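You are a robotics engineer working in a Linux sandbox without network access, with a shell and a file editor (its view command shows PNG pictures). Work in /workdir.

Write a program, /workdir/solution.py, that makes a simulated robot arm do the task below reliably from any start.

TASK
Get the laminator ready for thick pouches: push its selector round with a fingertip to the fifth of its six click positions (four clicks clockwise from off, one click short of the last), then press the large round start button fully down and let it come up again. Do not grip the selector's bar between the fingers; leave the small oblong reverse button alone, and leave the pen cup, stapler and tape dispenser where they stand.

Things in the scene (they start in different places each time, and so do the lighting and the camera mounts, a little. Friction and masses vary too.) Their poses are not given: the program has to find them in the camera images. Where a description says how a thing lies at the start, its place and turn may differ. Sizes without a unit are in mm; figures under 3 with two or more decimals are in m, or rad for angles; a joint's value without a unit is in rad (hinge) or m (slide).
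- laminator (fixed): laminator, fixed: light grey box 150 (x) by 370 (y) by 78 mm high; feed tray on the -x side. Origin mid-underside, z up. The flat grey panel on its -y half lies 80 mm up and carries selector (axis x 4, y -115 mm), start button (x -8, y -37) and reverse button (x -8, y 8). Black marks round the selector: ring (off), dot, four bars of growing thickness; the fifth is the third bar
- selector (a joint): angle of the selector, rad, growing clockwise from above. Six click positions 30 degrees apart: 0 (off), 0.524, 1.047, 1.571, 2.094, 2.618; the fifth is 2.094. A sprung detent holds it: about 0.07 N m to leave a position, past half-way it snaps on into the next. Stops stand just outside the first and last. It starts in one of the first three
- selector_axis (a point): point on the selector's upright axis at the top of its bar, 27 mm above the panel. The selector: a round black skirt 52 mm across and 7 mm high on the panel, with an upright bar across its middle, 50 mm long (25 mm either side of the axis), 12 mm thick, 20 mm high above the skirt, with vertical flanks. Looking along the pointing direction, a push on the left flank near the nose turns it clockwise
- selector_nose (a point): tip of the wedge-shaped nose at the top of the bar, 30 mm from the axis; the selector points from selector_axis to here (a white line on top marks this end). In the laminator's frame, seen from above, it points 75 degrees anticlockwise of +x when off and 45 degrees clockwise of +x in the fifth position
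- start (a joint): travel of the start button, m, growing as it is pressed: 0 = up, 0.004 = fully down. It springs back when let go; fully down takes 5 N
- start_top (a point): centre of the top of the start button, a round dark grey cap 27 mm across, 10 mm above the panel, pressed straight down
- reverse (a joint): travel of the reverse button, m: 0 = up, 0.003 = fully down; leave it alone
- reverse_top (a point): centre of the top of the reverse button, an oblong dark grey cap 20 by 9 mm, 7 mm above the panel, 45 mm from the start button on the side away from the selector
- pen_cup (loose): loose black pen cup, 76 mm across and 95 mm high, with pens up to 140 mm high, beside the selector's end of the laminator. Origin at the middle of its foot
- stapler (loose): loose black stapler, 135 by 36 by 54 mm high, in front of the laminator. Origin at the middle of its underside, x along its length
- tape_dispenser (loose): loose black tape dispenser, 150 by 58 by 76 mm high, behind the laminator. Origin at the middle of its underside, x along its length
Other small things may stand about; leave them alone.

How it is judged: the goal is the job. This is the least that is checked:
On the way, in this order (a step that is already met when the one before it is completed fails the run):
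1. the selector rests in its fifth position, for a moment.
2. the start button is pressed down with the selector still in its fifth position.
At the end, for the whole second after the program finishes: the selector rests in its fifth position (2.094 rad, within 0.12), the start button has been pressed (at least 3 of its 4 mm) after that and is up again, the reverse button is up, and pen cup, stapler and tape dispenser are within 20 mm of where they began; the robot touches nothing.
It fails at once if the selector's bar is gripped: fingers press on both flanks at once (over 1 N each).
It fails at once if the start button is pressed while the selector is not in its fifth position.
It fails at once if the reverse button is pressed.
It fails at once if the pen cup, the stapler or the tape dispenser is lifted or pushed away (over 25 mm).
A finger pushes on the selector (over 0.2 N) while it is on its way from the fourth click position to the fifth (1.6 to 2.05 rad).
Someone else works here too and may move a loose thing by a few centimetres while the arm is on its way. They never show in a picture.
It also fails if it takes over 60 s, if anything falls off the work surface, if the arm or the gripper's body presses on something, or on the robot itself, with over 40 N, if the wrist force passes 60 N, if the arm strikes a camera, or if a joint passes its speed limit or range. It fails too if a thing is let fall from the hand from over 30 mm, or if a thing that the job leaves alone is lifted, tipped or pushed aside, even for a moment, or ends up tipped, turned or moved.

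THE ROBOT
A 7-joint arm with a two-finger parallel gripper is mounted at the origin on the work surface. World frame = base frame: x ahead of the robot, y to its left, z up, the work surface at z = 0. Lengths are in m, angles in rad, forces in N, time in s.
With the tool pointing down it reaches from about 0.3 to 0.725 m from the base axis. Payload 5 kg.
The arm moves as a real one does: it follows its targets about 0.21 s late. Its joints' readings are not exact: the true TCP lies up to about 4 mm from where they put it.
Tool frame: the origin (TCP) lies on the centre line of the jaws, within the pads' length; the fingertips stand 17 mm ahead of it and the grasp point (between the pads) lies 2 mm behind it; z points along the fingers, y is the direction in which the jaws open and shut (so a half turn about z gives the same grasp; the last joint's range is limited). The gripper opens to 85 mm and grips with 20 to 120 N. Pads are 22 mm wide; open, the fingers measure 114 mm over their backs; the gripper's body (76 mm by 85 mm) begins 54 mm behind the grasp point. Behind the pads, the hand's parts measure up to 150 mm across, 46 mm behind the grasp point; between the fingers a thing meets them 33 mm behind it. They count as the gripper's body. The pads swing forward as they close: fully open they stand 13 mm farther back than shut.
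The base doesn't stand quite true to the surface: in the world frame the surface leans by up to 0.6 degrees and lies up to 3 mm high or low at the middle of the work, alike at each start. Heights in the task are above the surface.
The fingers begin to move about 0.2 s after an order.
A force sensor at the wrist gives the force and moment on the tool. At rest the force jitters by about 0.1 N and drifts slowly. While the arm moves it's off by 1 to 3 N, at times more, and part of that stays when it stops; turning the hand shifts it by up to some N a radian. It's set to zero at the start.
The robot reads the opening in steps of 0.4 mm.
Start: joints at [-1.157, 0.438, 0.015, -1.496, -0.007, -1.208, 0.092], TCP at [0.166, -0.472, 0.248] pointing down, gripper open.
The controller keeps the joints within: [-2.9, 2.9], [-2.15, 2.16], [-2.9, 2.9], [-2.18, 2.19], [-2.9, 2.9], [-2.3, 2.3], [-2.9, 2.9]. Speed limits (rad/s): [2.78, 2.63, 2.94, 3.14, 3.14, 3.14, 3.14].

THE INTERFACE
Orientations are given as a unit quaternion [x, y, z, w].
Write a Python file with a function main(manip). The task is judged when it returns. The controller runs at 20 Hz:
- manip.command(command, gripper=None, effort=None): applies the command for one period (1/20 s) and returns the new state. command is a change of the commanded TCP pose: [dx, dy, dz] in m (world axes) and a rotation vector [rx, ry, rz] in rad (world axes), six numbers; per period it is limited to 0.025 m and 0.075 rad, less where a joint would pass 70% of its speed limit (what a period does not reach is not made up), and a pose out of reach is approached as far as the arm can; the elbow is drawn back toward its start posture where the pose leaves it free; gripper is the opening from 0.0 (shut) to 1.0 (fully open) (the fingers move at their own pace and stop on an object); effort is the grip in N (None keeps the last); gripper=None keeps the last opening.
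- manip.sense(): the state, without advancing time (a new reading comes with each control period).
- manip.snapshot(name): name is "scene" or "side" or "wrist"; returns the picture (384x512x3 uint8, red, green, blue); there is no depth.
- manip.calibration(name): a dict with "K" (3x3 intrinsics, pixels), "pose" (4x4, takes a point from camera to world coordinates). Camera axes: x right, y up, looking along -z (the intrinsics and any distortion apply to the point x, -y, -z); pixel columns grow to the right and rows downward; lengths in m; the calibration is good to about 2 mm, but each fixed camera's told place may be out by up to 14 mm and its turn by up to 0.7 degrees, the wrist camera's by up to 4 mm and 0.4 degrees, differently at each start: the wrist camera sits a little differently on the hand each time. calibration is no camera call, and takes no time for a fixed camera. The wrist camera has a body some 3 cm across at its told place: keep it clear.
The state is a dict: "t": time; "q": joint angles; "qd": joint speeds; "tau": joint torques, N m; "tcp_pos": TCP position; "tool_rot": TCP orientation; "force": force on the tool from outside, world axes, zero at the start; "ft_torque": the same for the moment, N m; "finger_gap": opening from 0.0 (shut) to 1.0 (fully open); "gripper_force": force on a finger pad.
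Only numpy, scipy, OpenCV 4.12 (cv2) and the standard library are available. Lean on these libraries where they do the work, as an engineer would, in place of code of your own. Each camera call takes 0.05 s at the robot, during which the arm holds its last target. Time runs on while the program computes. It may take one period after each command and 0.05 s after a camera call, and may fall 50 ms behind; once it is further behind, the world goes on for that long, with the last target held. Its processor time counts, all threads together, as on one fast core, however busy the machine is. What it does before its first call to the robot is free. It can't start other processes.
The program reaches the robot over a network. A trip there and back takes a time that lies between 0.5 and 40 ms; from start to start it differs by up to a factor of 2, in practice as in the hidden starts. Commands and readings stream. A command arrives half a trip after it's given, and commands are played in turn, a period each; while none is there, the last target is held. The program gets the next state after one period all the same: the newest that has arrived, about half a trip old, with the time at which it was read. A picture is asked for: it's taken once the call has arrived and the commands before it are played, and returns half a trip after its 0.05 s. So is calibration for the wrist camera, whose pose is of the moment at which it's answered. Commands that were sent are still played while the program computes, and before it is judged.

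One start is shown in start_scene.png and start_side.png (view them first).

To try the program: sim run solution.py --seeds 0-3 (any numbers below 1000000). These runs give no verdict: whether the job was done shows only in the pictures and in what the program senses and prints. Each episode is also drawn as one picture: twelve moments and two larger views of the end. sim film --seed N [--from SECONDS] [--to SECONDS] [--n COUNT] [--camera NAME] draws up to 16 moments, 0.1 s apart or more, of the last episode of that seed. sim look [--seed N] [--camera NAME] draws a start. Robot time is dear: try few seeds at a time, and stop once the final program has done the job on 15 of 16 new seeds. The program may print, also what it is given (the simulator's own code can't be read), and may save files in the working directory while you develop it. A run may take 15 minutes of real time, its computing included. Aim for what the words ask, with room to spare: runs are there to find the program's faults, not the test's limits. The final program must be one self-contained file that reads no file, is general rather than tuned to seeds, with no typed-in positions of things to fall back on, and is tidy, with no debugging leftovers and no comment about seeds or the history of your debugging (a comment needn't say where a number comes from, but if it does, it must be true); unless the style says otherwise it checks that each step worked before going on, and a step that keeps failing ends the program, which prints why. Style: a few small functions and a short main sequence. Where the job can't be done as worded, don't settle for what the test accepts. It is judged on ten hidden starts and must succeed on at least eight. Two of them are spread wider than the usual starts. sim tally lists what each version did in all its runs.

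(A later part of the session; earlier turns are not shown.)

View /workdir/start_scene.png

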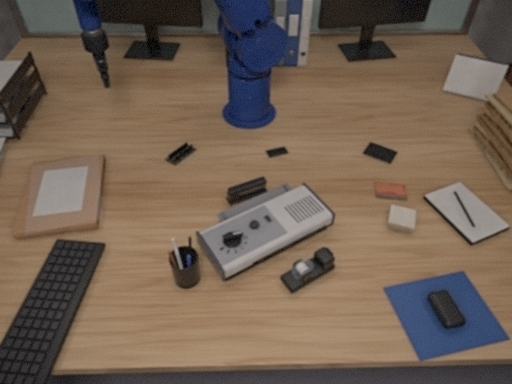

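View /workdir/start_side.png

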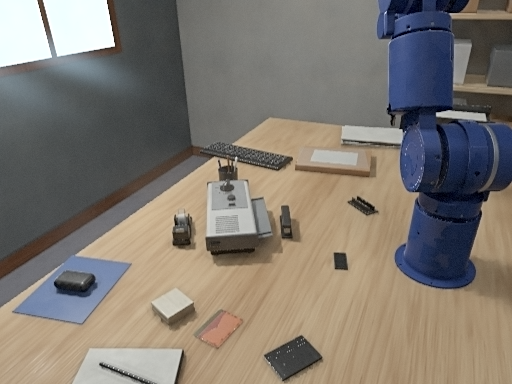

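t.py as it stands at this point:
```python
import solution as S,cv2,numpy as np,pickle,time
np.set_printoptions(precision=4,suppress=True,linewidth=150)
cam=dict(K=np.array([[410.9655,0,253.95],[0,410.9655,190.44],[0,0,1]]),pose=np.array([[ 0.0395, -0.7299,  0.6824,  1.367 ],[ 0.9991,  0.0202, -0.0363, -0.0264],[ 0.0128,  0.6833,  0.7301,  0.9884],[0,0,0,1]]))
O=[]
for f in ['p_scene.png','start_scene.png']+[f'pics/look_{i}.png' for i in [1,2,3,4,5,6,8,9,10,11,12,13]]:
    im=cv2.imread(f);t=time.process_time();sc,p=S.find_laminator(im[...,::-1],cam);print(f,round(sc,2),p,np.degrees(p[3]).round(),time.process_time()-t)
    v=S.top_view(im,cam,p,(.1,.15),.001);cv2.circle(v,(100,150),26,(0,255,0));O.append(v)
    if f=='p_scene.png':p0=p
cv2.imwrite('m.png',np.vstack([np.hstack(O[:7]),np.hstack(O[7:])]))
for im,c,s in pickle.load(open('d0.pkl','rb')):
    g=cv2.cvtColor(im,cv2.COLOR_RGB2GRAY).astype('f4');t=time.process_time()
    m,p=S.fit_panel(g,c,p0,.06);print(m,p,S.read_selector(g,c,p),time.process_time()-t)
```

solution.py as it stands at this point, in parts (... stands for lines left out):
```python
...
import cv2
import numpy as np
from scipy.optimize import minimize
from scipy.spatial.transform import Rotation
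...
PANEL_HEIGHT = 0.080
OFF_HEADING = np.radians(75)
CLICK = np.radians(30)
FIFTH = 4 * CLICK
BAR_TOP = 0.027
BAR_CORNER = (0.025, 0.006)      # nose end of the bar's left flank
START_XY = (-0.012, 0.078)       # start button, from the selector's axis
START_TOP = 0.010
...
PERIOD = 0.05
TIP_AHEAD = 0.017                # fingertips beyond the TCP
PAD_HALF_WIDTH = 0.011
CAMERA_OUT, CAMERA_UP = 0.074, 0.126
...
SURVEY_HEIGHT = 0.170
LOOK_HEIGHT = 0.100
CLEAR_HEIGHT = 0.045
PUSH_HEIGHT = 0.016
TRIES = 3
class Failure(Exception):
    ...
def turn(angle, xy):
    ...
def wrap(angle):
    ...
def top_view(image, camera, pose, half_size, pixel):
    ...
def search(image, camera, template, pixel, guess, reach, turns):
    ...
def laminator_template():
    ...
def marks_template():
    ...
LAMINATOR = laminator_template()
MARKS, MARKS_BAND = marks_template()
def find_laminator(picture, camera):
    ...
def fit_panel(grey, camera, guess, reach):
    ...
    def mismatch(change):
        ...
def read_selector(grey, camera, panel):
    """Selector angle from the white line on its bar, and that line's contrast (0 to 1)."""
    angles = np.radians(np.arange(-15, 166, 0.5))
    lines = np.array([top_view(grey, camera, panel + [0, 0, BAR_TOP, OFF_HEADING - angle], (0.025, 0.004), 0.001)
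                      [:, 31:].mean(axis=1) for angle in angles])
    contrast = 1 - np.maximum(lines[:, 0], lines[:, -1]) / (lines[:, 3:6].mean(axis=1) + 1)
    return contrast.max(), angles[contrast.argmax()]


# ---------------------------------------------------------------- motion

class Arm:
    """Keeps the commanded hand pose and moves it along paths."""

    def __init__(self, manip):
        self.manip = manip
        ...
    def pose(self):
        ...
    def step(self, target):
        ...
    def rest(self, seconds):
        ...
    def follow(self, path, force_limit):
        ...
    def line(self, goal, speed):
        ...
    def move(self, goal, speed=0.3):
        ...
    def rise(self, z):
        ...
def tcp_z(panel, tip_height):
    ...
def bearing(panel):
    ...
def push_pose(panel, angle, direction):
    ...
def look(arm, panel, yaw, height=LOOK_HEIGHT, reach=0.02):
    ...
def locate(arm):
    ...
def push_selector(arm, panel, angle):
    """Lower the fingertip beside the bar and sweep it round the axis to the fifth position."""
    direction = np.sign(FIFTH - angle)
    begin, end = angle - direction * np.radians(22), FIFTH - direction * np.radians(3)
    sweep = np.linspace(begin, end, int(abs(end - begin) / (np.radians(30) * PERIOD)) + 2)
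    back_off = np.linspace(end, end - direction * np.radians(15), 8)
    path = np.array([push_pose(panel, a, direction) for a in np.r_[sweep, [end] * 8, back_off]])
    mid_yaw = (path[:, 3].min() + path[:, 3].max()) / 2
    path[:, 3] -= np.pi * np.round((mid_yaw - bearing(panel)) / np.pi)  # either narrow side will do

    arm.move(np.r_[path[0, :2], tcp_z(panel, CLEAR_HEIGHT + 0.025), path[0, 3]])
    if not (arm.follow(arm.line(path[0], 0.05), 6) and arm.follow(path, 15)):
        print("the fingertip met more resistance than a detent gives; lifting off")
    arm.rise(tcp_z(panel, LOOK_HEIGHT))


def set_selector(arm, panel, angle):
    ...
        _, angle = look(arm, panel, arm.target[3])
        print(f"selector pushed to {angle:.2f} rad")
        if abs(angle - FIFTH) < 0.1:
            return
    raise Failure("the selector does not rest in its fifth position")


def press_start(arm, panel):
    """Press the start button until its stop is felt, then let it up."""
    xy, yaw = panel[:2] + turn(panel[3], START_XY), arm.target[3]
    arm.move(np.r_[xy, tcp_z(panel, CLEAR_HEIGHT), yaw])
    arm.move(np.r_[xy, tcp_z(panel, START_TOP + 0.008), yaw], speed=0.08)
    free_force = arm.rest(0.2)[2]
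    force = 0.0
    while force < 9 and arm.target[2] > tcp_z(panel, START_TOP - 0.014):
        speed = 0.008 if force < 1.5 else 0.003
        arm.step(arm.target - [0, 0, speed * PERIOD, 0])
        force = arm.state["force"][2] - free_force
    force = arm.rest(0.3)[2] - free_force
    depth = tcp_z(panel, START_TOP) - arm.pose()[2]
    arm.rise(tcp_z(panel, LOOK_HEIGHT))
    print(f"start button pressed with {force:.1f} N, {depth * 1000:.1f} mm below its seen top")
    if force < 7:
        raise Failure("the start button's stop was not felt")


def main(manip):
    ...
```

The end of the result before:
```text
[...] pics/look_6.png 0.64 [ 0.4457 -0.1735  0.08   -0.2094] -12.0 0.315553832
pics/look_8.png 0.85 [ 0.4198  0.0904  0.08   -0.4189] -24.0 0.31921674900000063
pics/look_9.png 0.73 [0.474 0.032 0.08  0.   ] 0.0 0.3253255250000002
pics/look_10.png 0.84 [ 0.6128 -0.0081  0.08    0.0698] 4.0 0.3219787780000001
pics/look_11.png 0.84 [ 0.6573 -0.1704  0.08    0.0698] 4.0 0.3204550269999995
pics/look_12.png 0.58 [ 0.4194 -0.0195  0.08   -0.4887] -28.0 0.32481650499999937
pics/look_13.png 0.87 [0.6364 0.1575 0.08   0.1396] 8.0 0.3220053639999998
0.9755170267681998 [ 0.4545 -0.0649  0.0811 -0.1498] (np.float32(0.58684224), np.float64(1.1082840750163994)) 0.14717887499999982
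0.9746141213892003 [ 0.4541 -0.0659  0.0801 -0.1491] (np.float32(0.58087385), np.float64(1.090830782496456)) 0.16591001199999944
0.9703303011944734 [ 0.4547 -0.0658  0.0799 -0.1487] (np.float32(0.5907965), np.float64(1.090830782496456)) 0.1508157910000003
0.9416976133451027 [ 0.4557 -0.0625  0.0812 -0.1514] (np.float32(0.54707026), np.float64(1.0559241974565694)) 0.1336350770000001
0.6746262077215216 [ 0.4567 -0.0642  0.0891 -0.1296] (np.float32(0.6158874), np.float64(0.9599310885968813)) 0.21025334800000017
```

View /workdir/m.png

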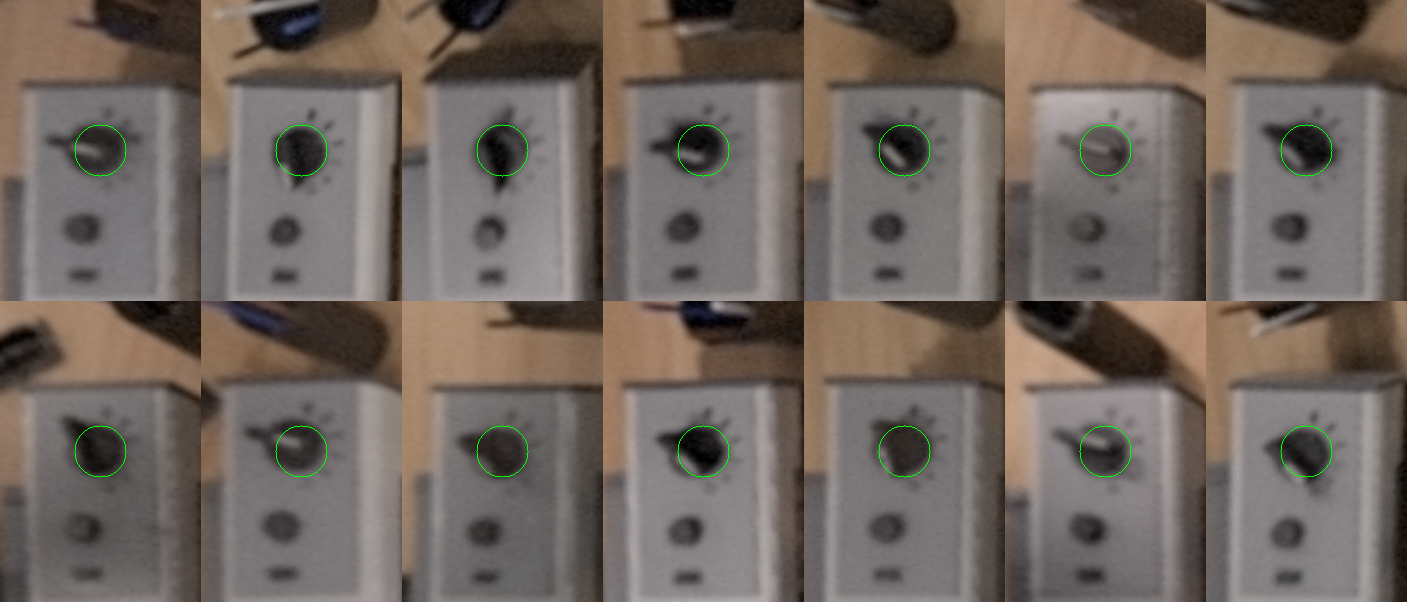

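```bash
cd /workdir; python3 - <<'E'
s=open('solution.py').read()
a=s.index("    lines = np.array([top_view");b=s.index("# ---------------------------------------------------------------- motion")
s=s[:a]+'''    strips = [top_view(grey, camera, panel + [0, 0, BAR_TOP, OFF_HEADING - angle], (0.025, 0.004), 0.0005)
              for angle in angles]
    across = np.array([strip[:, 58:].mean(axis=1) for strip in strips])  # profiles across the nose half
    line, sides = across[:, 4:-4], np.maximum(across[:, :-8], across[:, 8:])
    contrast = (1 - sides / (line + 1)).max(axis=1)
    return contrast.max(), angles[contrast.argmax()]


'''+s[b:]
open('solution.py','w').write(s)
E
python3 t.py | tail -5
cat > wrap.txt <<'E'

import pickle as _pk
_main=main
class _Rec:
    def __init__(s,m): s.m=m;s.log=[];s.pics=[];s.cals=[];s.cmd=np.zeros(6)
    def sense(s): return s.m.sense()
    def command(s,c,**k):
        r=s.m.command(c,**k);s.cmd=s.cmd+c;s.log.append((s.cmd,r));return r
    def snapshot(s,n): r=s.m.snapshot(n);s.pics.append((n,r,s.m.sense()['t']));return r
    def calibration(s,n): r=s.m.calibration(n);s.cals.append(r);return r
_fp,_rs,_fl=fit_panel,read_selector,find_laminator
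def fit_panel(*a):
    r=_fp(*a);print('  fit %.2f'%r[0],(r[1]*[1000,1000,1000,57.3]).round(1),end=' ');return r
def read_selector(*a):
    r=_rs(*a);print('line %.2f %.3f'%r);return r
def find_laminator(*a):
    r=_fl(*a);print('  scene %.2f'%r[0],(r[1]*[1000,1000,1000,57.3]).round(1));return r
def main(m):
    r=_Rec(m)
    try:_main(r)
    finally:
        n='logs/%d.pkl'%(abs(r.cals[0]['pose'][0,3]*1e6));print(n);_pk.dump((r.log,r.pics,r.cals),open(n,'wb'))
E
mkdir -p logs; cat solution.py wrap.txt > dev.py; sim run dev.py --seeds 1
```

```text
0.9755170267681998 [ 0.4545 -0.0649  0.0811 -0.1498] (np.float32(0.51162297), np.float64(1.0559241974565694)) 0.2924224120000005
0.9746141213892003 [ 0.4541 -0.0659  0.0801 -0.1491] (np.float32(0.5623613), np.float64(1.0471975511965976)) 0.22508820500000049
0.9703303011944734 [ 0.4547 -0.0658  0.0799 -0.1487] (np.float32(0.6545587), np.float64(1.0559241974565694)) 0.15687067100000007
0.9416976133451027 [ 0.4557 -0.0625  0.0812 -0.1514] (np.float32(0.5594628), np.float64(1.0559241974565694)) 0.13698833599999993
0.6746262077215216 [ 0.4567 -0.0642  0.0891 -0.1296] (np.float32(0.55114806), np.float64(1.0559241974565694)) 0.23341650899999955
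seed 1: ran (29.47 s, 0.51 s of it while the program computed)
  peaks (forces smoothed over 0.04 s; joint_speed as a share of its limit): {'wrist_N': 20.36, 'joint_speed': 0.42}
  printed:
      scene 0.77 [567.6  75.   80.   40. ]
      fit 0.90 [554.4  81.2  82.7  40.1] line 0.47 0.009
      fit 0.91 [553.8  80.2  81.   40.2] line 0.52 0.009
      fit 0.98 [550.8  76.   79.9  40.3] line 0.53 0.009
    selector found at [0.5523 0.0781 0.0805], turned to 0.01 rad
      fit 0.95 [554.8  79.   80.8  40.1] line 0.53 2.094
    selector pushed to 2.09 rad
    start button pressed with 17.5 N, 8.1 mm below its seen top
    done
    logs/1373144.pkl
seed 1 drawn, picture: /workdir/pics/film_3_1.png
1 run
```

View /workdir/pics/film_3_1.png

```bash
cd /workdir; cat > tr.py <<'E'
import pickle,sys,numpy as np
np.set_printoptions(precision=1,suppress=True,linewidth=170)
log,pics,cals=pickle.load(open(sys.argv[1],'rb'))
p0=log[0][1]['tcp_pos']
for i,(c,s) in enumerate(log):
    if float(sys.argv[2])<s['t']<float(sys.argv[3]) and i%int(sys.argv[4])==0: print('%.2f'%s['t'],(p0+c[:3])*1000,s['tcp_pos']*1000,s['force'],'%.2f'%s['q'][6],s['gripper_force'])
E
python3 tr.py logs/1373144.pkl 11 30 2
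```

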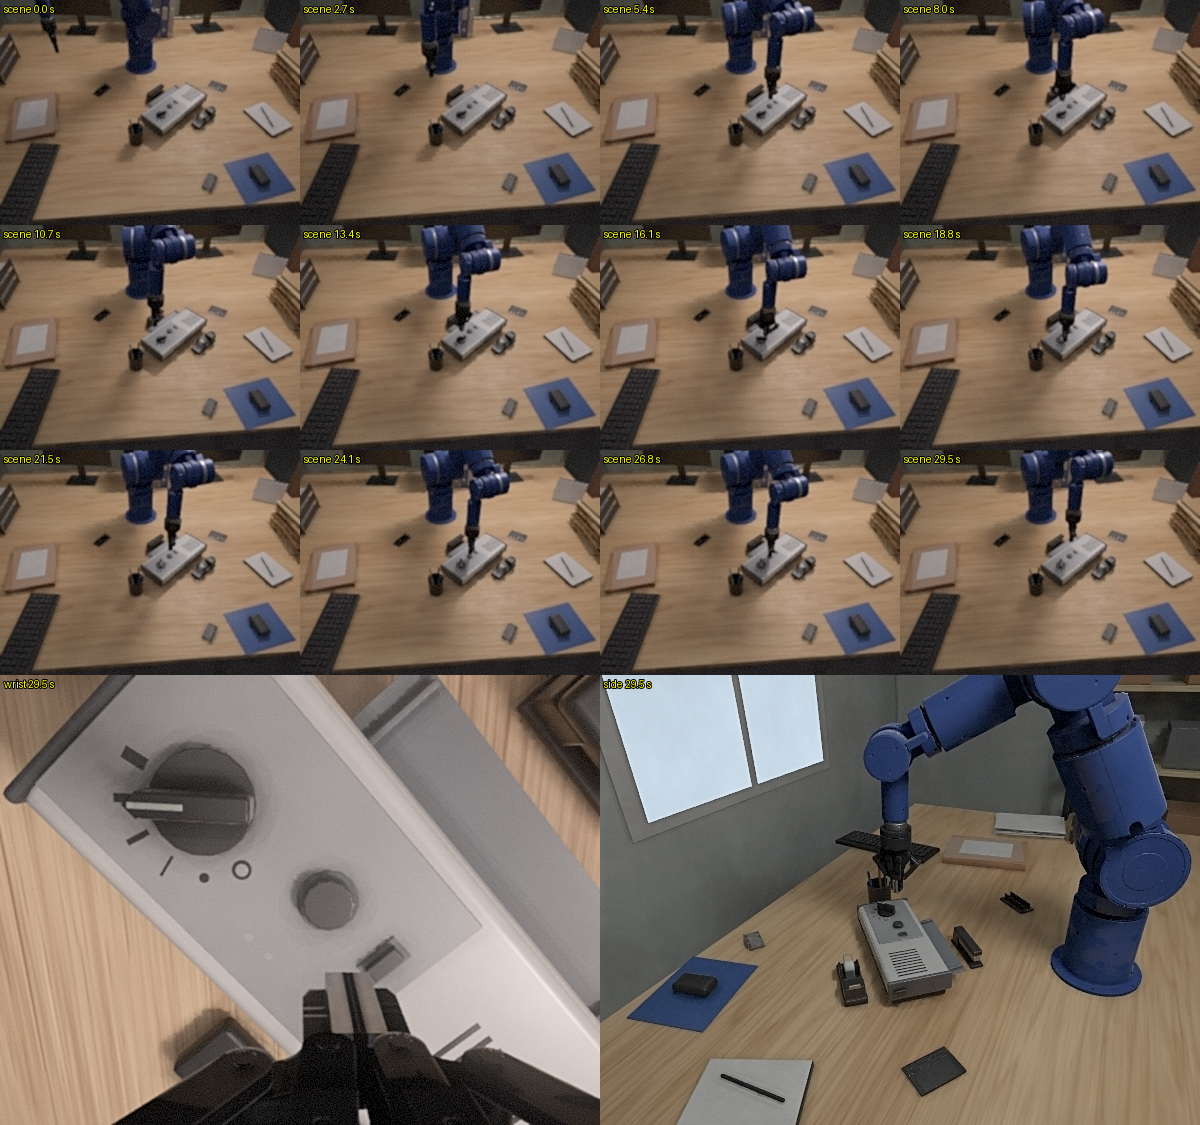

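```text
11.09 [538.9  65.  181.7] [550.8  55.2 193.3] [-1.   0.5  0.7] -1.07 0.0
11.19 [534.8  69.3 178.1] [546.6  59.2 189.7] [-0.9  1.6  0.7] -0.95 0.0
11.29 [531.   73.2 174.7] [542.4  63.5 186. ] [-0.5  2.   0.3] -0.83 0.0
11.39 [527.7  76.6 171.8] [538.4  67.7 182.4] [ 0.2  0.8 -0.8] -0.72 0.0
11.49 [525.   79.3 169.5] [534.5  71.7 179.1] [-0.   1.  -0.4] -0.60 0.0
11.59 [523.3  81.1 168. ] [531.1  75.2 176.1] [-1.   1.5 -0.1] -0.50 0.0
11.69 [522.7  81.7 167.5] [528.4  78.  173.7] [-0.5  1.2 -0.6] -0.42 0.0
11.79 [522.7  81.7 167.5] [526.4  80.  172. ] [ 0.3  1.5 -0. ] -0.37 0.0
11.89 [522.7  81.7 167.5] [525.5  81.1 171.1] [-0.   1.5  0.6] -0.34 0.0
11.99 [522.7  81.7 167.5] [524.6  81.6 169.9] [0.5 0.7 0.1] -0.32 0.0
12.09 [522.7  81.7 167.5] [523.6  81.6 169. ] [ 0.4  1.1 -0.2] -0.32 0.0
12.19 [522.7  81.7 167.5] [523.3  81.5 168.6] [0.  1.2 0.3] -0.31 0.0
12.29 [522.7  81.7 166.9] [523.1  81.5 168.3] [0.2 1.1 0.2] -0.31 0.0
12.39 [522.7  81.7 165.3] [522.9  81.4 168.1] [0.3 1.  0.1] -0.31 0.0
12.49 [522.7  81.7 162.8] [523.   81.4 167.7] [-0.   1.1  0.5] -0.31 0.0
12.59 [522.7  81.7 159.5] [523.   81.5 166.3] [0.3 1.5 0.4] -0.31 0.0
12.69 [522.7  81.7 155.6] [522.8  81.4 163.7] [-0.2  1.3  0.7] -0.31 0.0
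12.79 [522.7  81.7 151.2] [522.6  81.4 160.4] [-0.2  1.   0.5] -0.31 0.0
12.89 [522.7  81.7 146.6] [522.6  81.5 156.8] [0.4 1.2 0.3] -0.31 0.0
12.99 [522.7  81.7 141.7] [522.6  81.5 152.6] [0.5 0.7 0.4] -0.31 0.0
13.09 [522.7  81.7 136.8] [522.6  81.5 148.1] [0.1 1.9 0.1] -0.31 0.0
13.19 [522.7  81.7 132. ] [522.6  81.6 143.4] [-0.1  1.4  0.4] -0.31 0.0
13.29 [522.7  81.7 127.5] [522.6  81.6 138.5] [0.4 1.6 0.2] -0.31 0.0
13.39 [522.7  81.7 123.3] [522.6  81.7 133.8] [-0.1  1.5 -0.2] -0.31 0.0
13.49 [522.7  81.7 119.7] [522.6  81.7 129.2] [-0.4  1.   0.2] -0.31 0.0
13.59 [522.7  81.7 116.8] [522.5  81.8 125.1] [-0.2  1.  -0.2] -0.31 0.0
13.69 [522.7  81.7 114.7] [522.7  81.4 121.5] [ 0.3  0.9 -0.2] -0.31 0.0
13.79 [522.7  81.7 113.6] [522.7  81.4 118.4] [ 0.3  1.  -0. ] -0.31 0.0
13.89 [522.7  81.7 113.5] [522.6  81.5 116.2] [ 0.2  0.9 -0.1] -0.31 0.0
13.99 [522.9  83.2 113.5] [522.6  81.5 114.9] [0.2 1.2 0. ] -0.31 0.0
14.09 [523.2  84.7 113.5] [522.6  81.6 114.1] [0.3 1.3 0.4] -0.29 0.0
14.19 [523.6  86.2 113.5] [521.6  81.5 113. ] [1.  0.6 1.1] -0.26 0.0
14.29 [524.1  87.7 113.5] [520.3  82.1 112. ] [-0.2  1.3  0.3] -0.22 0.0
14.39 [524.6  89.2 113.5] [521.4  83.4 112. ] [0.1 1.  0.4] -0.18 0.0
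14.49 [525.2  90.6 113.5] [522.7  85.3 112. ] [ 0.1  1.6 -0.4] -0.13 0.0
14.59 [525.9  92.  113.5] [523.9  86.9 112. ] [ 0.   1.1 -0.3] -0.08 0.0
14.69 [526.7  93.3 113.5] [525.3  88.5 112. ] [0.3 0.8 0. ] -0.03 0.0
14.79 [527.5  94.7 113.5] [526.   89.9 112. ] [0.5 0.5 0.1] 0.01 0.0
14.89 [528.4  95.9 113.5] [526.7  91.2 112. ] [0.1 0.  0.3] 0.06 0.3552637935615621
14.99 [529.3  97.1 113.5] [527.   92.1 111.9] [-2.4 -0.7  1.6] 0.11 1.369949389845715
15.09 [530.4  98.3 113.5] [527.8  93.4 111.8] [-2.7 -0.   2.3] 0.16 1.4547083173238207
15.19 [531.4  99.4 113.5] [528.9  94.8 111.9] [-2.3  0.4  0.8] 0.21 1.1425307605895796
15.29 [532.6 100.5 113.5] [530.   96.1 111.9] [-1.8  1.4  0.9] 0.26 0.8125536610168638
15.39 [533.8 101.5 113.5] [531.2  97.3 111.9] [-0.2  1.2  1.1] 0.31 0.429187034694678
15.49 [535.  102.4 113.5] [532.5  98.4 111.9] [0.2 0.5 0.1] 0.36 0.0
15.59 [536.3 103.3 113.5] [533.7  99.3 111.9] [-0.1  0.7 -0.2] 0.41 0.0
15.69 [537.6 104.1 113.5] [534.9 100.2 111.9] [ 0.1  0.8 -0.6] 0.46 0.0
15.79 [539.  104.8 113.5] [536.2 101.  111.9] [ 0.3  0.8 -0.4] 0.51 0.0
15.89 [540.4 105.4 113.5] [537.2 101.8 111.8] [-2.3  0.4  0.2] 0.56 1.18980969000404
15.99 [541.8 106.  113.5] [538.2 102.6 111.7] [-2.7  0.7  2.1] 0.61 1.4246761817776132
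16.09 [543.3 106.5 113.5] [539.7 103.3 111.8] [-2.6  0.4  1.1] 0.66 1.1298820595402503
16.19 [544.8 107.  113.5] [541.3 103.9 111.8] [-1.6  1.   0.9] 0.71 0.8341894633122138
16.29 [546.3 107.3 113.5] [542.9 104.5 111.8] [-0.3  1.4  0.9] 0.76 0.47673003507156864
16.39 [547.8 107.6 113.5] [544.6 104.9 111.8] [0.5 0.7 0. ] 0.81 0.016032317174108357
16.49 [549.3 107.8 113.5] [546.1 105.2 111.8] [-0.1  0.2 -0.1] 0.86 0.0
16.59 [550.9 107.9 113.5] [547.6 105.4 111.8] [-0.1  0.5  0. ] 0.91 0.0
16.69 [552.4 107.9 113.5] [549.1 105.6 111.8] [0.6 0.1 0.2] 0.96 0.0
16.79 [554.  107.9 113.5] [550.6 105.8 111.8] [-0.9  0.6 -0.1] 1.01 0.5130276154203273
16.89 [555.5 107.7 113.5] [551.7 106.  111.7] [-2.1  1.6  1.9] 1.06 1.3396417859985377
16.99 [557.  107.5 113.5] [553.3 106.  111.7] [-2.6  1.1  2. ] 1.11 1.0664393836304953
17.09 [558.6 107.2 113.5] [554.9 105.9 111.7] [-1.7  0.9  0.8] 1.16 0.7586157581772568
17.19 [560.1 106.9 113.5] [556.5 105.8 111.7] [-1.1  1.  -0.4] 1.21 0.43057471744759823
17.29 [561.6 106.4 113.5] [558.1 105.8 111.7] [-0.3 -0.  -0. ] 1.26 0.19714551604010921
17.39 [563.  105.9 113.5] [559.7 105.8 111.7] [-0.  -0.5 -0.7] 1.31 0.0019672160975403585
17.49 [564.4 105.3 113.5] [561.1 105.9 111.7] [ 0.3 -0.2 -0.1] 1.36 0.0
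17.59 [565.8 104.7 113.5] [562.5 106.  111.7] [-0.2  0.4 -0.2] 1.41 0.0
17.69 [567.2 103.9 113.5] [563.8 106.1 111.7] [0.1 0.6 0.1] 1.46 0.0
17.79 [568.5 103.1 113.5] [565.  106.2 111.7] [ 0.  -0.  -0.2] 1.51 0.0
17.89 [569.8 102.2 113.5] [566.3 106.2 111.7] [0.3 0.5 0.4] 1.56 0.0
17.99 [571.  101.3 113.5] [567.6 105.5 111.7] [-0.2  0.   0. ] 1.61 0.0
18.09 [572.2 100.3 113.5] [568.9 104.5 111.7] [-0.2  0.5  0.2] 1.66 0.5237950166701921
18.19 [573.3  99.2 113.5] [570.  104.1 111.6] [-1.1  2.7  1.7] 1.71 1.303078233031556
18.29 [574.4  98.1 113.5] [571.2 103.3 111.6] [-1.1  2.6  1. ] 1.76 1.2022581489145523
18.39 [575.4  96.9 113.5] [572.5 102.2 111.7] [0.2 2.2 0.7] 1.80 1.1285096282153972
18.49 [576.3  95.7 113.5] [573.8 101.  111.7] [-0.1  2.1  0.8] 1.85 0.9709771541747614
18.59 [576.8  95.1 113.5] [575.   99.7 111.7] [ 0.9  1.7 -0.3] 1.90 0.7753781091196288
18.69 [576.8  95.1 113.5] [575.7  98.3 111.7] [-0.1 -0.3  0.3] 1.95 0.0
18.79 [576.8  95.1 113.5] [575.5  96.2 111.7] [-0.7  0.5  0.3] 1.98 0.0
18.89 [576.8  95.1 113.5] [575.3  93.1 111.6] [0.  2.8 1.9] 1.99 1.615718397370074
18.99 [576.8  95.1 113.5] [575.7  92.4 110.6] [-0.3  1.5  1.7] 2.00 0.8136968544931733
19.09 [575.5  96.8 113.5] [576.2  94.3 110. ] [-0.5 -0.1 -0.5] 2.01 0.0
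19.19 [574.   98.5 113.5] [578.1  95.  112.4] [-0.3 -0.5 -0. ] 2.00 0.0
19.29 [572.4 100.1 113.5] [576.5  95.8 114.2] [ 0.1 -0.3 -0.5] 1.96 0.0
19.39 [571.6 100.8 114.3] [573.4  97.2 114.5] [-0.2 -1.1 -0. ] 1.91 0.0
19.49 [571.6 100.8 120.4] [572.   99.  114.6] [-0.3 -0.1 -0. ] 1.87 0.0
19.59 [571.6 100.8 131. ] [571.3 100.3 116.1] [-0.5 -0.3 -0.4] 1.84 0.0
19.69 [571.6 100.8 144.5] [573.4 100.6 120.8] [ 0.2 -0.3 -0.1] 1.83 0.0
19.79 [571.6 100.8 159.2] [570.5  99.5 128.6] [ 0.2 -1.  -0.5] 1.82 0.0
19.89 [571.6 100.8 173.5] [569.3  99.5 140.5] [-0.5  0.4 -0.2] 1.82 0.0
19.99 [571.6 100.8 185.7] [571.3 100.4 155.8] [-0.6 -0.3 -0. ] 1.82 0.0
20.09 [571.6 100.8 194.3] [572.2 100.7 170.2] [-0.6  0.3 -0.2] 1.83 0.0
20.19 [571.6 100.8 197.5] [572.2 100.6 182.2] [-0.6  0.5  0.9] 1.83 0.0
20.29 [571.6 100.8 197.5] [572.4 100.7 190.9] [-0.1  0.2  0.2] 1.84 0.0
20.39 [571.6 100.8 197.5] [572.2 100.7 195.2] [-0.  -0.3  0.3] 1.84 0.0
20.49 [569.3 102.7 197.5] [571.6 100.5 196.4] [-0.1 -0.1 -0.2] 1.84 0.0
20.59 [564.  107.  197.5] [571.8 101.  197.1] [-0.2 -0.7 -0.3] 1.85 0.0
20.69 [558.1 111.8 197.5] [571.3 101.7 198.9] [ 0.4 -0.1  0.5] 1.85 0.0
20.79 [554.  115.2 197.5] [564.7 102.3 198.8] [-0.8 -0.6  0.5] 1.86 0.0
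20.89 [553.4 115.7 197.5] [559.2 107.  198.4] [-0.8 -1.3 -0.2] 1.87 0.0
20.99 [553.4 115.7 197.5] [555.6 111.9 199. ] [-0.4  0.2 -0.1] 1.87 0.0
21.09 [553.4 115.7 197.5] [554.4 114.5 199.2] [-0.2 -0.2  0.1] 1.88 0.0
21.19 [553.4 115.7 197.5] [553.8 115.7 198.5] [-0.2 -0.2 -0.2] 1.88 0.0
21.29 [553.4 115.7 197.5] [553.3 116.6 197.8] [ 0. -0. -0.] 1.88 0.0
21.39 [553.4 115.7 197.5] [553.  117.4 197.7] [-0.3 -0.3 -0. ] 1.88 0.0
21.49 [553.4 115.7 197.5] [553.  117.7 197.9] [-0.2 -0.1 -0. ] 1.89 0.0
21.78 [551.3 116.2 195.6] [553.5 115.5 198. ] [-0.1 -0.1  0.1] 1.89 0.0
21.88 [537.7 119.4 183.2] [553.5 115.5 197.7] [-0.1 -0.1  0.5] 1.89 0.0
21.98 [518.  124.  165.4] [551.2 115.3 193.5] [ 0.4 -1.   1.1] 1.89 0.0
22.08 [500.4 128.1 149.4] [541.  118.4 182.7] [ 1.2 -0.4  0.5] 1.90 0.0
22.18 [492.7 129.9 142.5] [524.3 123.1 168.3] [-0.   0.5 -0.6] 1.91 0.0
22.28 [492.7 129.9 142.5] [508.  126.  155.5] [-0.4 -0.   0.1] 1.92 0.0
22.38 [492.7 129.9 142.5] [498.3 128.2 148. ] [-0.9 -0.2 -0.3] 1.92 0.0
22.48 [492.7 129.9 142.5] [495.6 129.9 145.2] [-0.3 -0.2  0.1] 1.92 0.0
22.58 [492.7 129.9 142.5] [495.1 129.5 144.1] [0.3 0.1 0.4] 1.93 0.0
22.68 [492.7 129.9 142.5] [494.2 129.  143.4] [-0.  -0.3  0.3] 1.93 0.0
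22.78 [492.7 129.9 140.1] [493.6 129.  143.1] [-0.1  0.   0.2] 1.93 0.0
22.88 [492.7 129.9 134.4] [493.5 129.2 142.8] [-0.1  0.1  0.2] 1.93 0.0
22.98 [492.7 129.9 127.1] [494.1 129.4 141.9] [ 0.1 -0.   0.6] 1.93 0.0
23.08 [492.7 129.9 120.4] [494.8 129.6 139.8] [-0.   0.3  0.3] 1.93 0.0
23.18 [492.7 129.9 116.1] [494.6 129.4 133.6] [ 0.5 -0.1  0.5] 1.93 0.0
23.28 [492.7 129.9 115.5] [493.4 128.8 125.2] [-0.5  0.2  0.4] 1.93 0.0
23.38 [492.7 129.9 115.5] [492.3 128.4 119.1] [-0.3 -0.1  0. ] 1.93 0.0
23.48 [492.7 129.9 115.5] [492.3 128.3 116.9] [-0.2 -0.2 -0.1] 1.93 0.0
23.58 [492.7 129.9 115.5] [492.7 128.5 116.7] [-0.4 -0.2  0.3] 1.93 0.0
23.68 [492.7 129.9 115.5] [492.5 129.9 116.3] [-0.2  0.1  0.1] 1.93 0.0
23.78 [492.7 129.9 115.5] [492.2 131.2 116. ] [-0.1 -0.1  0.2] 1.93 0.0
23.88 [492.7 129.9 115.5] [492.1 131.5 115.8] [-0.1  0.1  0.1] 1.93 0.0
23.98 [492.7 129.9 115.1] [492.2 130.9 115.7] [0.1 0.2 0.2] 1.93 0.0
24.08 [492.7 129.9 114.3] [492.5 130.  115.7] [-0.2 -0.2  0. ] 1.93 0.0
24.18 [492.7 129.9 113.5] [492.7 129.8 115.5] [-0.3 -0.1  0.2] 1.93 0.0
24.28 [492.7 129.9 112.7] [492.9 129.8 115.3] [-0.1 -0.2  0.2] 1.93 0.0
24.38 [492.7 129.9 111.9] [493.1 129.8 115.1] [-0.3 -0.1  0.2] 1.93 0.0
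24.48 [492.7 129.9 111.1] [493.1 129.8 114.2] [ 0.1 -0.   0.1] 1.93 0.0
24.58 [492.7 129.9 110.3] [492.8 129.7 112.8] [-0.2  0.  -0. ] 1.93 0.0
24.68 [492.7 129.9 109.5] [492.7 129.6 111.7] [-0.   0.1  0.2] 1.93 0.0
24.78 [492.7 129.9 108.7] [492.7 129.6 110.9] [-0.   0.1 -0.1] 1.93 0.0
24.88 [492.7 129.9 107.9] [492.8 129.6 110.2] [-0.1 -0.1  0.2] 1.93 0.0
24.98 [492.7 129.9 107.1] [492.8 129.6 109.5] [-0.  -0.2 -0. ] 1.93 0.0
25.08 [492.7 129.9 106.3] [492.8 129.6 108.6] [0.1 0.  0.3] 1.93 0.0
25.18 [492.7 129.9 105.5] [492.8 129.6 107.8] [ 0.  -0.   0.2] 1.93 0.0
25.28 [492.7 129.9 104.7] [492.8 129.6 107. ] [ 0.  -0.   0.3] 1.93 0.0
25.38 [492.7 129.9 103.9] [492.8 129.6 106.2] [-0.2  0.1  0.1] 1.93 0.0
25.48 [492.7 129.9 103.1] [492.8 129.6 105.4] [-0.2 -0.2  0.1] 1.93 0.0
25.58 [492.7 129.9 102.3] [492.8 129.6 104.6] [-0.1 -0.   0.2] 1.93 0.0
25.68 [492.7 129.9 101.5] [492.8 129.6 103.8] [-0.  -0.2  0.1] 1.94 0.0
25.78 [492.7 129.9 100.7] [492.8 129.6 103. ] [-0.6  0.   1.9] 1.94 0.8865893191978103
25.88 [492.7 129.9 100.4] [492.8 129.6 102.3] [-0.6  0.2  2.5] 1.94 1.2137089984025806
25.98 [492.7 129.9 100.1] [492.8 129.6 101.6] [-0.8  0.2  3.1] 1.94 1.5110936070273382
26.08 [492.7 129.9  99.8] [492.8 129.6 101.1] [-0.7  0.1  3.7] 1.94 1.719001177843893
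26.18 [492.7 129.9  99.5] [492.8 129.6 100.8] [-1.   0.   3.8] 1.94 1.868513686931692
26.28 [492.7 129.9  99.2] [492.8 129.6 100.5] [-1.2  0.   4.1] 1.94 2.002605046800454
26.38 [492.7 129.9  98.9] [492.8 129.6 100.1] [-1.4  0.   4.4] 1.94 2.1396948565961793
26.48 [492.7 129.9  98.6] [492.8 129.6  99.8] [-1.4  0.1  4.7] 1.94 2.278255439159693
26.58 [492.7 129.9  98.3] [492.8 129.6  99.5] [-1.9  0.2  7.5] 1.94 3.7536950135836378
26.68 [492.7 129.9  98.1] [492.8 129.6  99.4] [-3.4  0.5 13.5] 1.94 6.66594608068408
26.78 [492.7 129.9  98.1] [492.8 129.6  99.4] [-4.6  0.5 16.2] 1.94 8.021173825400183
26.88 [492.7 129.9  98.1] [492.8 129.6  99.3] [-5.4  0.4 18.1] 1.94 8.994413848849945
26.98 [492.7 129.9  98.8] [492.9 129.6  99.3] [-5.7  0.3 18.6] 1.94 9.216938544268487
27.08 [492.7 129.9 104.2] [492.9 129.6  99.3] [-6.1  0.2 18.9] 1.94 9.408056663669413
27.18 [492.7 129.9 113.6] [492.9 129.6  99.3] [-6.6  0.3 19.3] 1.94 9.597043268586276
27.28 [492.7 129.9 126.1] [492.4 129.4  99.7] [4.2 1.7 4.1] 1.94 2.311139468802139
27.38 [492.7 129.9 140.4] [488.8 128.2 104.4] [-0.6  0.2 -0.3] 1.94 0.0
27.48 [492.7 129.9 155.2] [488.9 128.4 117.2] [-0.7  0.  -0.6] 1.94 0.0
27.58 [492.7 129.9 169.5] [492.  129.2 134.2] [-0.   0.5  0.3] 1.94 0.0
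27.68 [492.7 129.9 181.9] [492.7 129.5 149.5] [ 0.1 -0.4  0.9] 1.94 0.0
27.78 [492.7 129.9 191.4] [492.7 129.5 163.2] [-0.7 -0.2  0.3] 1.94 0.0
27.88 [492.7 129.9 196.7] [492.9 129.6 175.5] [-0.3 -0.4  0.2] 1.94 0.0
27.98 [492.7 129.9 197.5] [493.  129.6 186. ] [-0.  -0.3  0.1] 1.94 0.0
28.08 [492.7 129.9 197.5] [493.4 129.8 192.9] [ 0.2 -0.1  0.5] 1.94 0.0
```

```bash
cd /workdir; python3 - <<'E'
s=open('solution.py').read()
a=s.index("def press_start");b=s.index("def main")
s=s[:a]+'''def feel_stroke(arm, lowest):
    """Creep down to the button's stop and up again; return how far it sank and how far it came back."""
    free_force = arm.rest(0.2)[2]
    force, touching = 0.0, []
    while force < STOP_FORCE and arm.target[2] > lowest:
        arm.step(arm.target - [0, 0, (0.002 if force > TOUCH_FORCE else 0.006) * PERIOD, 0])
        force = arm.state["force"][2] - free_force
        touching = touching + [arm.pose()[2]] if force > TOUCH_FORCE else []
    if force < STOP_FORCE:
        return 0.0, 0.0
    arm.rest(0.15)
    bottom = arm.pose()[2]
    while force > TOUCH_FORCE and arm.target[2] < bottom + 0.012:
        arm.step(arm.target + [0, 0, 0.006 * PERIOD, 0])
        force = arm.state["force"][2] - free_force
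    return touching[0] - bottom, arm.pose()[2] - bottom


def press_start(arm, panel):
    """Press the start button until a full stroke and its return have been felt."""
    xy, yaw = panel[:2] + turn(panel[3], START_XY), arm.target[3]
    for _ in range(TRIES):
        arm.move(np.r_[xy, tcp_z(panel, CLEAR_HEIGHT), yaw])
        arm.move(np.r_[xy, tcp_z(panel, START_TOP + 0.008), yaw], speed=0.08)
        down, up = feel_stroke(arm, lowest=tcp_z(panel, START_TOP - 0.016))
        arm.rise(tcp_z(panel, LOOK_HEIGHT))
        print(f"start button felt to sink {down * 1000:.1f} mm and come back {up * 1000:.1f} mm")
        if min(down, up) > 0.0025:
            return
    raise Failure("the start button's stroke was not felt")


'''+s[b:]
s=s.replace('''TRIES = 3
''','''TOUCH_FORCE = 1.0
STOP_FORCE = 8.0                 # well above the 5 N of the start button's spring
TRIES = 3
''').replace("FIFTH - direction * np.radians(3)","FIFTH - direction * np.radians(5)")
open('solution.py','w').write(s)
E
cat >> wrap.txt <<'E'
_fs=feel_stroke
def feel_stroke(arm,lowest):
    n=len(arm.manip.log);r=_fs(arm,lowest)
    print('  height error %.1f'%((min(s['tcp_pos'][2] for c,s in arm.manip.log[n:])-(lowest+.012))*1000));return r
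E
cat > t2.py <<'E'
import solution as S,cv2,numpy as np
cam=dict(K=np.array([[410.9655,0,253.95],[0,410.9655,190.44],[0,0,1]]),pose=np.array([[ 0.0395, -0.7299,  0.6824,  1.367 ],[ 0.9991,  0.0202, -0.0363, -0.0264],[ 0.0128,  0.6833,  0.7301,  0.9884],[0,0,0,1]]))
g=np.array([.5,0,.08,0])
def hp(t,s): return t-cv2.GaussianBlur(t,(0,0),s,borderType=cv2.BORDER_REPLICATE)
for f in ['p_scene.png','start_scene.png']+[f'pics/look_{i}.png' for i in [1,2,3,4,5,6,8,9,10,11,12,13]]:
    im=cv2.GaussianBlur(cv2.imread(f).astype('f4'),(0,0),.7);out=[]
    for ch,T in [(im[...,0],S.LAMINATOR),(im[...,0]-.5*im[...,2],S.LAMINATOR),(np.log(im[...,0]+10),S.LAMINATOR)]:
        r=sorted([S.search(ch,cam,T,.003,g,.3,np.array([a])) for a in np.radians(np.arange(-180,180,4))],key=lambda x:-x[0])
        o=[x for x in r if abs(S.wrap(x[1][3]-r[0][1][3]))>.4 or np.linalg.norm(x[1][:2]-r[0][1][:2])>.05][0]
        out.append('%.2f %4.0f / %.2f %4.0f'%(r[0][0],r[0][1][3]*57.3,o[0],o[1][3]*57.3))
    print(f.ljust(18),'   |  '.join(out))
E
python3 t2.py
```

```text
p_scene.png        0.85   -8 / 0.55 -168   |  0.87   -8 / 0.48  -92   |  0.84   -8 / 0.57 -168
start_scene.png    0.89   28 / 0.56    0   |  0.89   28 / 0.50  -56   |  0.87   28 / 0.53  -64
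pics/look_1.png    0.83   44 / 0.59   84   |  0.84   44 / 0.51  -48   |  0.79   44 / 0.56   84
pics/look_2.png    0.84    8 / 0.57  -56   |  0.86    8 / 0.49  -84   |  0.80    4 / 0.58  -56
pics/look_3.png    0.84   -8 / 0.61  -96   |  0.86   -8 / 0.64  -96   |  0.81   -8 / 0.62  -96
pics/look_4.png    0.58  -16 / 0.55    4   |  0.67  -16 / 0.56  164   |  0.61  -16 / 0.54    4
pics/look_5.png    0.85  -20 / 0.56   88   |  0.87  -20 / 0.54 -108   |  0.80  -20 / 0.54 -108
pics/look_6.png    0.64  -12 / 0.58  176   |  0.74  -12 / 0.52 -100   |  0.67  -12 / 0.59  176
pics/look_8.png    0.85  -24 / 0.50   12   |  0.85  -24 / 0.49 -116   |  0.83  -24 / 0.52 -180
pics/look_9.png    0.73    0 / 0.54   40   |  0.80    0 / 0.51 -136   |  0.74    0 / 0.53  124
pics/look_10.png   0.84    4 / 0.56   -8   |  0.86    4 / 0.50  -88   |  0.77    4 / 0.54   -8
pics/look_11.png   0.84    4 / 0.56  -12   |  0.87    4 / 0.55  -76   |  0.82    4 / 0.55  -12
pics/look_12.png   0.58  -28 / 0.55  176   |  0.63  -28 / 0.62  152   |  0.62  -28 / 0.56  176
pics/look_13.png   0.87    8 / 0.56 -172   |  0.86    8 / 0.52 -172   |  0.84    8 / 0.53  140
```

```bash
cd /workdir; for s in $(seq 13 42); do sim look --seed $s; done | tail -1
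cat > t2.py <<'E'
import solution as S,cv2,numpy as np
from multiprocessing import Pool
cv2.setNumThreads(1)
cam=dict(K=np.array([[410.9655,0,253.95],[0,410.9655,190.44],[0,0,1]]),pose=np.array([[ 0.0395, -0.7299,  0.6824,  1.367 ],[ 0.9991,  0.0202, -0.0363, -0.0264],[ 0.0128,  0.6833,  0.7301,  0.9884],[0,0,0,1]]))
g=np.array([.5,0,.08,0])
def hp(t,s): return t-cv2.GaussianBlur(t,(0,0),s,borderType=cv2.BORDER_REPLICATE)
def nz(t,s,e):
    h=hp(t,s);return h/np.sqrt(cv2.GaussianBlur(h*h,(0,0),s*2)+e*e)
def f(f):
    im=cv2.GaussianBlur(cv2.imread(f).astype('f4'),(0,0),.7);out=[]
    B=im[...,0];L=np.log(B+10);T=S.LAMINATOR;LT=np.log(T+.1)
    W=np.log(np.maximum(B-.5*im[...,2],0)+10)
    for ch,T in [(B-.5*im[...,2],T),(hp(L,6),hp(T,7)),(nz(L,6,.05),nz(T,7,.05)),(nz(W,8,.05),nz(T,9,.05)),(nz(B-.5*im[...,2],10,3),nz(T,12,.05))]:
        r=sorted([S.search(ch,cam,T,.003,g,.3,np.array([a])) for a in np.radians(np.arange(-180,180,4))],key=lambda x:-x[0])
        o=[x for x in r if abs(S.wrap(x[1][3]-r[0][1][3]))>.4 or np.linalg.norm(x[1][:2]-r[0][1][:2])>.05][0]
        out.append((r[0][0],r[0][1][3]*57.3,o[0],o[1][3]*57.3))
    return out
F=[f'pics/look_{i}.png' for i in range(1,44) if i!=7]
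R=np.array(Pool(4).map(f,F))
for n,r in zip(F,R):print(n.ljust(18),'  | '.join('%.2f %4.0f / %.2f %4.0f'%tuple(x) for x in r))
print((R[...,0]-R[...,2]).min(0),(R[...,0]-R[...,2]).mean(0))
E
python3 t2.py
```

```text
picture: /workdir/pics/look_43.png
pics/look_1.png    0.84   44 / 0.51  -48  | 0.70   44 / 0.40  -48  | 0.73   44 / 0.39  -48  | 0.76   44 / 0.48 -136  | 0.80   44 / 0.52 -136
pics/look_2.png    0.86    8 / 0.49  -84  | 0.69    4 / 0.37  176  | 0.72    8 / 0.36  -76  | 0.76    8 / 0.44 -172  | 0.82    8 / 0.52 -172
pics/look_3.png    0.86   -8 / 0.64  -96  | 0.68   -8 / 0.43  -92  | 0.70   -8 / 0.41  -96  | 0.77   -8 / 0.45  172  | 0.82   -8 / 0.52  172
pics/look_4.png    0.67  -16 / 0.56  164  | 0.65  -16 / 0.38 -164  | 0.66  -16 / 0.37  -88  | 0.74  -16 / 0.43  164  | 0.76  -16 / 0.48  164
pics/look_5.png    0.87  -20 / 0.54 -108  | 0.71  -20 / 0.37  -60  | 0.72  -20 / 0.40 -112  | 0.77  -20 / 0.40  160  | 0.83  -20 / 0.48  160
pics/look_6.png    0.74  -12 / 0.52 -100  | 0.67  -16 / 0.39  176  | 0.68  -16 / 0.37 -104  | 0.76  -12 / 0.40  -88  | 0.81  -12 / 0.47  168
pics/look_8.png    0.85  -24 / 0.49 -116  | 0.70  -24 / 0.38   64  | 0.71  -24 / 0.40 -112  | 0.72  -24 / 0.42  156  | 0.81  -24 / 0.52  156
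pics/look_9.png    0.80    0 / 0.51 -136  | 0.63    0 / 0.42 -180  | 0.63    0 / 0.35  -84  | 0.74    0 / 0.41  -84  | 0.77    0 / 0.46   96
pics/look_10.png   0.86    4 / 0.50  -88  | 0.67    0 / 0.41  -88  | 0.72    4 / 0.35  -88  | 0.77    4 / 0.42 -176  | 0.83    4 / 0.51 -176
pics/look_11.png   0.87    4 / 0.55  -76  | 0.76    4 / 0.40  -80  | 0.78    4 / 0.40  -88  | 0.79    4 / 0.41 -176  | 0.84    4 / 0.50 -176
pics/look_12.png   0.63  -28 / 0.62  152  | 0.69  -28 / 0.42 -172  | 0.72  -28 / 0.35  176  | 0.77  -28 / 0.44  152  | 0.83  -28 / 0.52  152
pics/look_13.png   0.86    8 / 0.52 -172  | 0.70    8 / 0.40 -104  | 0.72    8 / 0.37 -104  | 0.77    8 / 0.44 -172  | 0.82    8 / 0.50 -172
pics/look_14.png   0.84    0 / 0.52  -88  | 0.65    0 / 0.42   88  | 0.68    0 / 0.45   92  | 0.77    0 / 0.43  116  | 0.80    0 / 0.47 -176
pics/look_15.png   0.88  -12 / 0.53  168  | 0.78  -12 / 0.41  168  | 0.77  -12 / 0.37  172  | 0.79  -12 / 0.47  168  | 0.84  -12 / 0.55  168
pics/look_16.png   0.88    0 / 0.53  -88  | 0.75    0 / 0.40  -80  | 0.75    0 / 0.34   96  | 0.78    0 / 0.45 -176  | 0.83    0 / 0.53 -176
pics/look_17.png   0.85   -8 / 0.50  -96  | 0.71   -8 / 0.38  120  | 0.72   -8 / 0.36  -92  | 0.77   -8 / 0.45  176  | 0.81   -8 / 0.51  176
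pics/look_18.png   0.84   -4 / 0.50  -76  | 0.66   -4 / 0.38  128  | 0.70   -4 / 0.37  -76  | 0.77   -4 / 0.42  176  | 0.82   -4 / 0.47  176
pics/look_19.png   0.67  -32 / 0.57  148  | 0.73  -32 / 0.48  148  | 0.75  -32 / 0.43  148  | 0.76  -32 / 0.51  148  | 0.80  -32 / 0.56  148
pics/look_20.png   0.82   -8 / 0.62 -172  | 0.64   -8 / 0.41 -100  | 0.65   -8 / 0.41 -100  | 0.73   -8 / 0.47  172  | 0.78   -8 / 0.51  172
pics/look_21.png   0.87  -12 / 0.51  108  | 0.69  -12 / 0.39 -160  | 0.70  -12 / 0.34   12  | 0.78  -12 / 0.43  168  | 0.82  -12 / 0.48  168
pics/look_22.png   0.87  -36 / 0.51 -128  | 0.74  -40 / 0.38   -8  | 0.74  -40 / 0.37  108  | 0.78  -36 / 0.45  144  | 0.83  -36 / 0.53  144
pics/look_23.png   0.83   -8 / 0.48  -96  | 0.64   -8 / 0.37  172  | 0.67   -8 / 0.37   96  | 0.74   -8 / 0.41  176  | 0.77   -8 / 0.46  172
pics/look_24.png   0.83   -4 / 0.49  -80  | 0.67   -4 / 0.40  124  | 0.66   -4 / 0.36  -92  | 0.74    0 / 0.44 -180  | 0.78    0 / 0.50 -180
pics/look_25.png   0.87    0 / 0.51  -88  | 0.71   -4 / 0.40  128  | 0.74    0 / 0.38  -96  | 0.78    0 / 0.46 -180  | 0.83    0 / 0.53 -180
pics/look_26.png   0.83    0 / 0.51  -92  | 0.66    0 / 0.40  -92  | 0.65    0 / 0.39   88  | 0.75    0 / 0.45 -180  | 0.79    0 / 0.51 -180
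pics/look_27.png   0.74   36 / 0.54  172  | 0.67   36 / 0.42  -56  | 0.70   36 / 0.39  128  | 0.75   36 / 0.49 -144  | 0.79   36 / 0.51 -144
pics/look_28.png   0.81  -24 / 0.66  -96  | 0.63  -24 / 0.45  -96  | 0.62  -24 / 0.42  -96  | 0.74  -24 / 0.46  -96  | 0.77  -24 / 0.48  156
pics/look_29.png   0.87  -20 / 0.52  160  | 0.75  -20 / 0.43 -116  | 0.73  -20 / 0.43 -120  | 0.77  -20 / 0.47  160  | 0.82  -20 / 0.54  160
pics/look_30.png   0.81  -20 / 0.51 -112  | 0.63  -20 / 0.36  176  | 0.63  -20 / 0.35  -92  | 0.72  -20 / 0.41   84  | 0.76  -20 / 0.45  160
pics/look_31.png   0.84   16 / 0.50  -72  | 0.68   16 / 0.36  -52  | 0.69   16 / 0.35  -72  | 0.76   16 / 0.45 -164  | 0.81   16 / 0.51 -164
pics/look_32.png   0.72    8 / 0.54 -172  | 0.71    8 / 0.37  -52  | 0.72    8 / 0.39  -88  | 0.78    8 / 0.46 -172  | 0.81    8 / 0.51 -172
pics/look_33.png   0.85  -16 / 0.53  176  | 0.70  -20 / 0.43  -84  | 0.72  -20 / 0.37  -84  | 0.76  -16 / 0.43  164  | 0.81  -16 / 0.50  164
pics/look_34.png   0.83   -4 / 0.48   96  | 0.70   -4 / 0.38   12  | 0.71   -4 / 0.36  -88  | 0.77   -4 / 0.45  176  | 0.81   -4 / 0.49  176
pics/look_35.png   0.87   20 / 0.50 -148  | 0.73   20 / 0.41  176  | 0.73   20 / 0.38  -68  | 0.74   20 / 0.42 -160  | 0.81   20 / 0.51 -160
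pics/look_36.png   0.51   96 / 0.50   80  | 0.65    8 / 0.37  100  | 0.68    8 / 0.37  -48  | 0.74    8 / 0.43 -168  | 0.78    8 / 0.50 -172
pics/look_37.png   0.82  -16 / 0.50 -108  | 0.63  -16 / 0.40   96  | 0.62  -16 / 0.36   96  | 0.73  -16 / 0.42  -84  | 0.77  -16 / 0.47  164
pics/look_38.png   0.82   28 / 0.51  -76  | 0.65   28 / 0.46  -68  | 0.64   28 / 0.44  116  | 0.74   28 / 0.45  -64  | 0.76   28 / 0.50  -64
pics/look_39.png   0.87   -4 / 0.54  176  | 0.75   -4 / 0.37  128  | 0.75   -4 / 0.35  176  | 0.76   -4 / 0.45  176  | 0.82   -4 / 0.54  176
pics/look_40.png   0.81  -16 / 0.51  164  | 0.67  -16 / 0.42  100  | 0.66  -16 / 0.38  100  | 0.74  -16 / 0.44  164  | 0.76  -16 / 0.48  164
pics/look_41.png   0.87  -16 / 0.50 -116  | 0.71  -16 / 0.45  -92  | 0.74  -16 / 0.44  -92  | 0.78  -16 / 0.43 -116  | 0.84  -16 / 0.49   72
pics/look_42.png   0.88    4 / 0.52 -176  | 0.73    4 / 0.39  100  | 0.73    4 / 0.34  160  | 0.79    4 / 0.45 -176  | 0.84    4 / 0.53 -176
pics/look_43.png   0.90   36 / 0.53  -52  | 0.79   36 / 0.44  -36  | 0.80   36 / 0.38  -52  | 0.79   36 / 0.42 -140  | 0.85   36 / 0.53 -140
[0.01111054 0.17624536 0.19654006 0.25813967 0.24187827] [0.29326645 0.28854887 0.3232895  0.3189232  0.30206501]
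```

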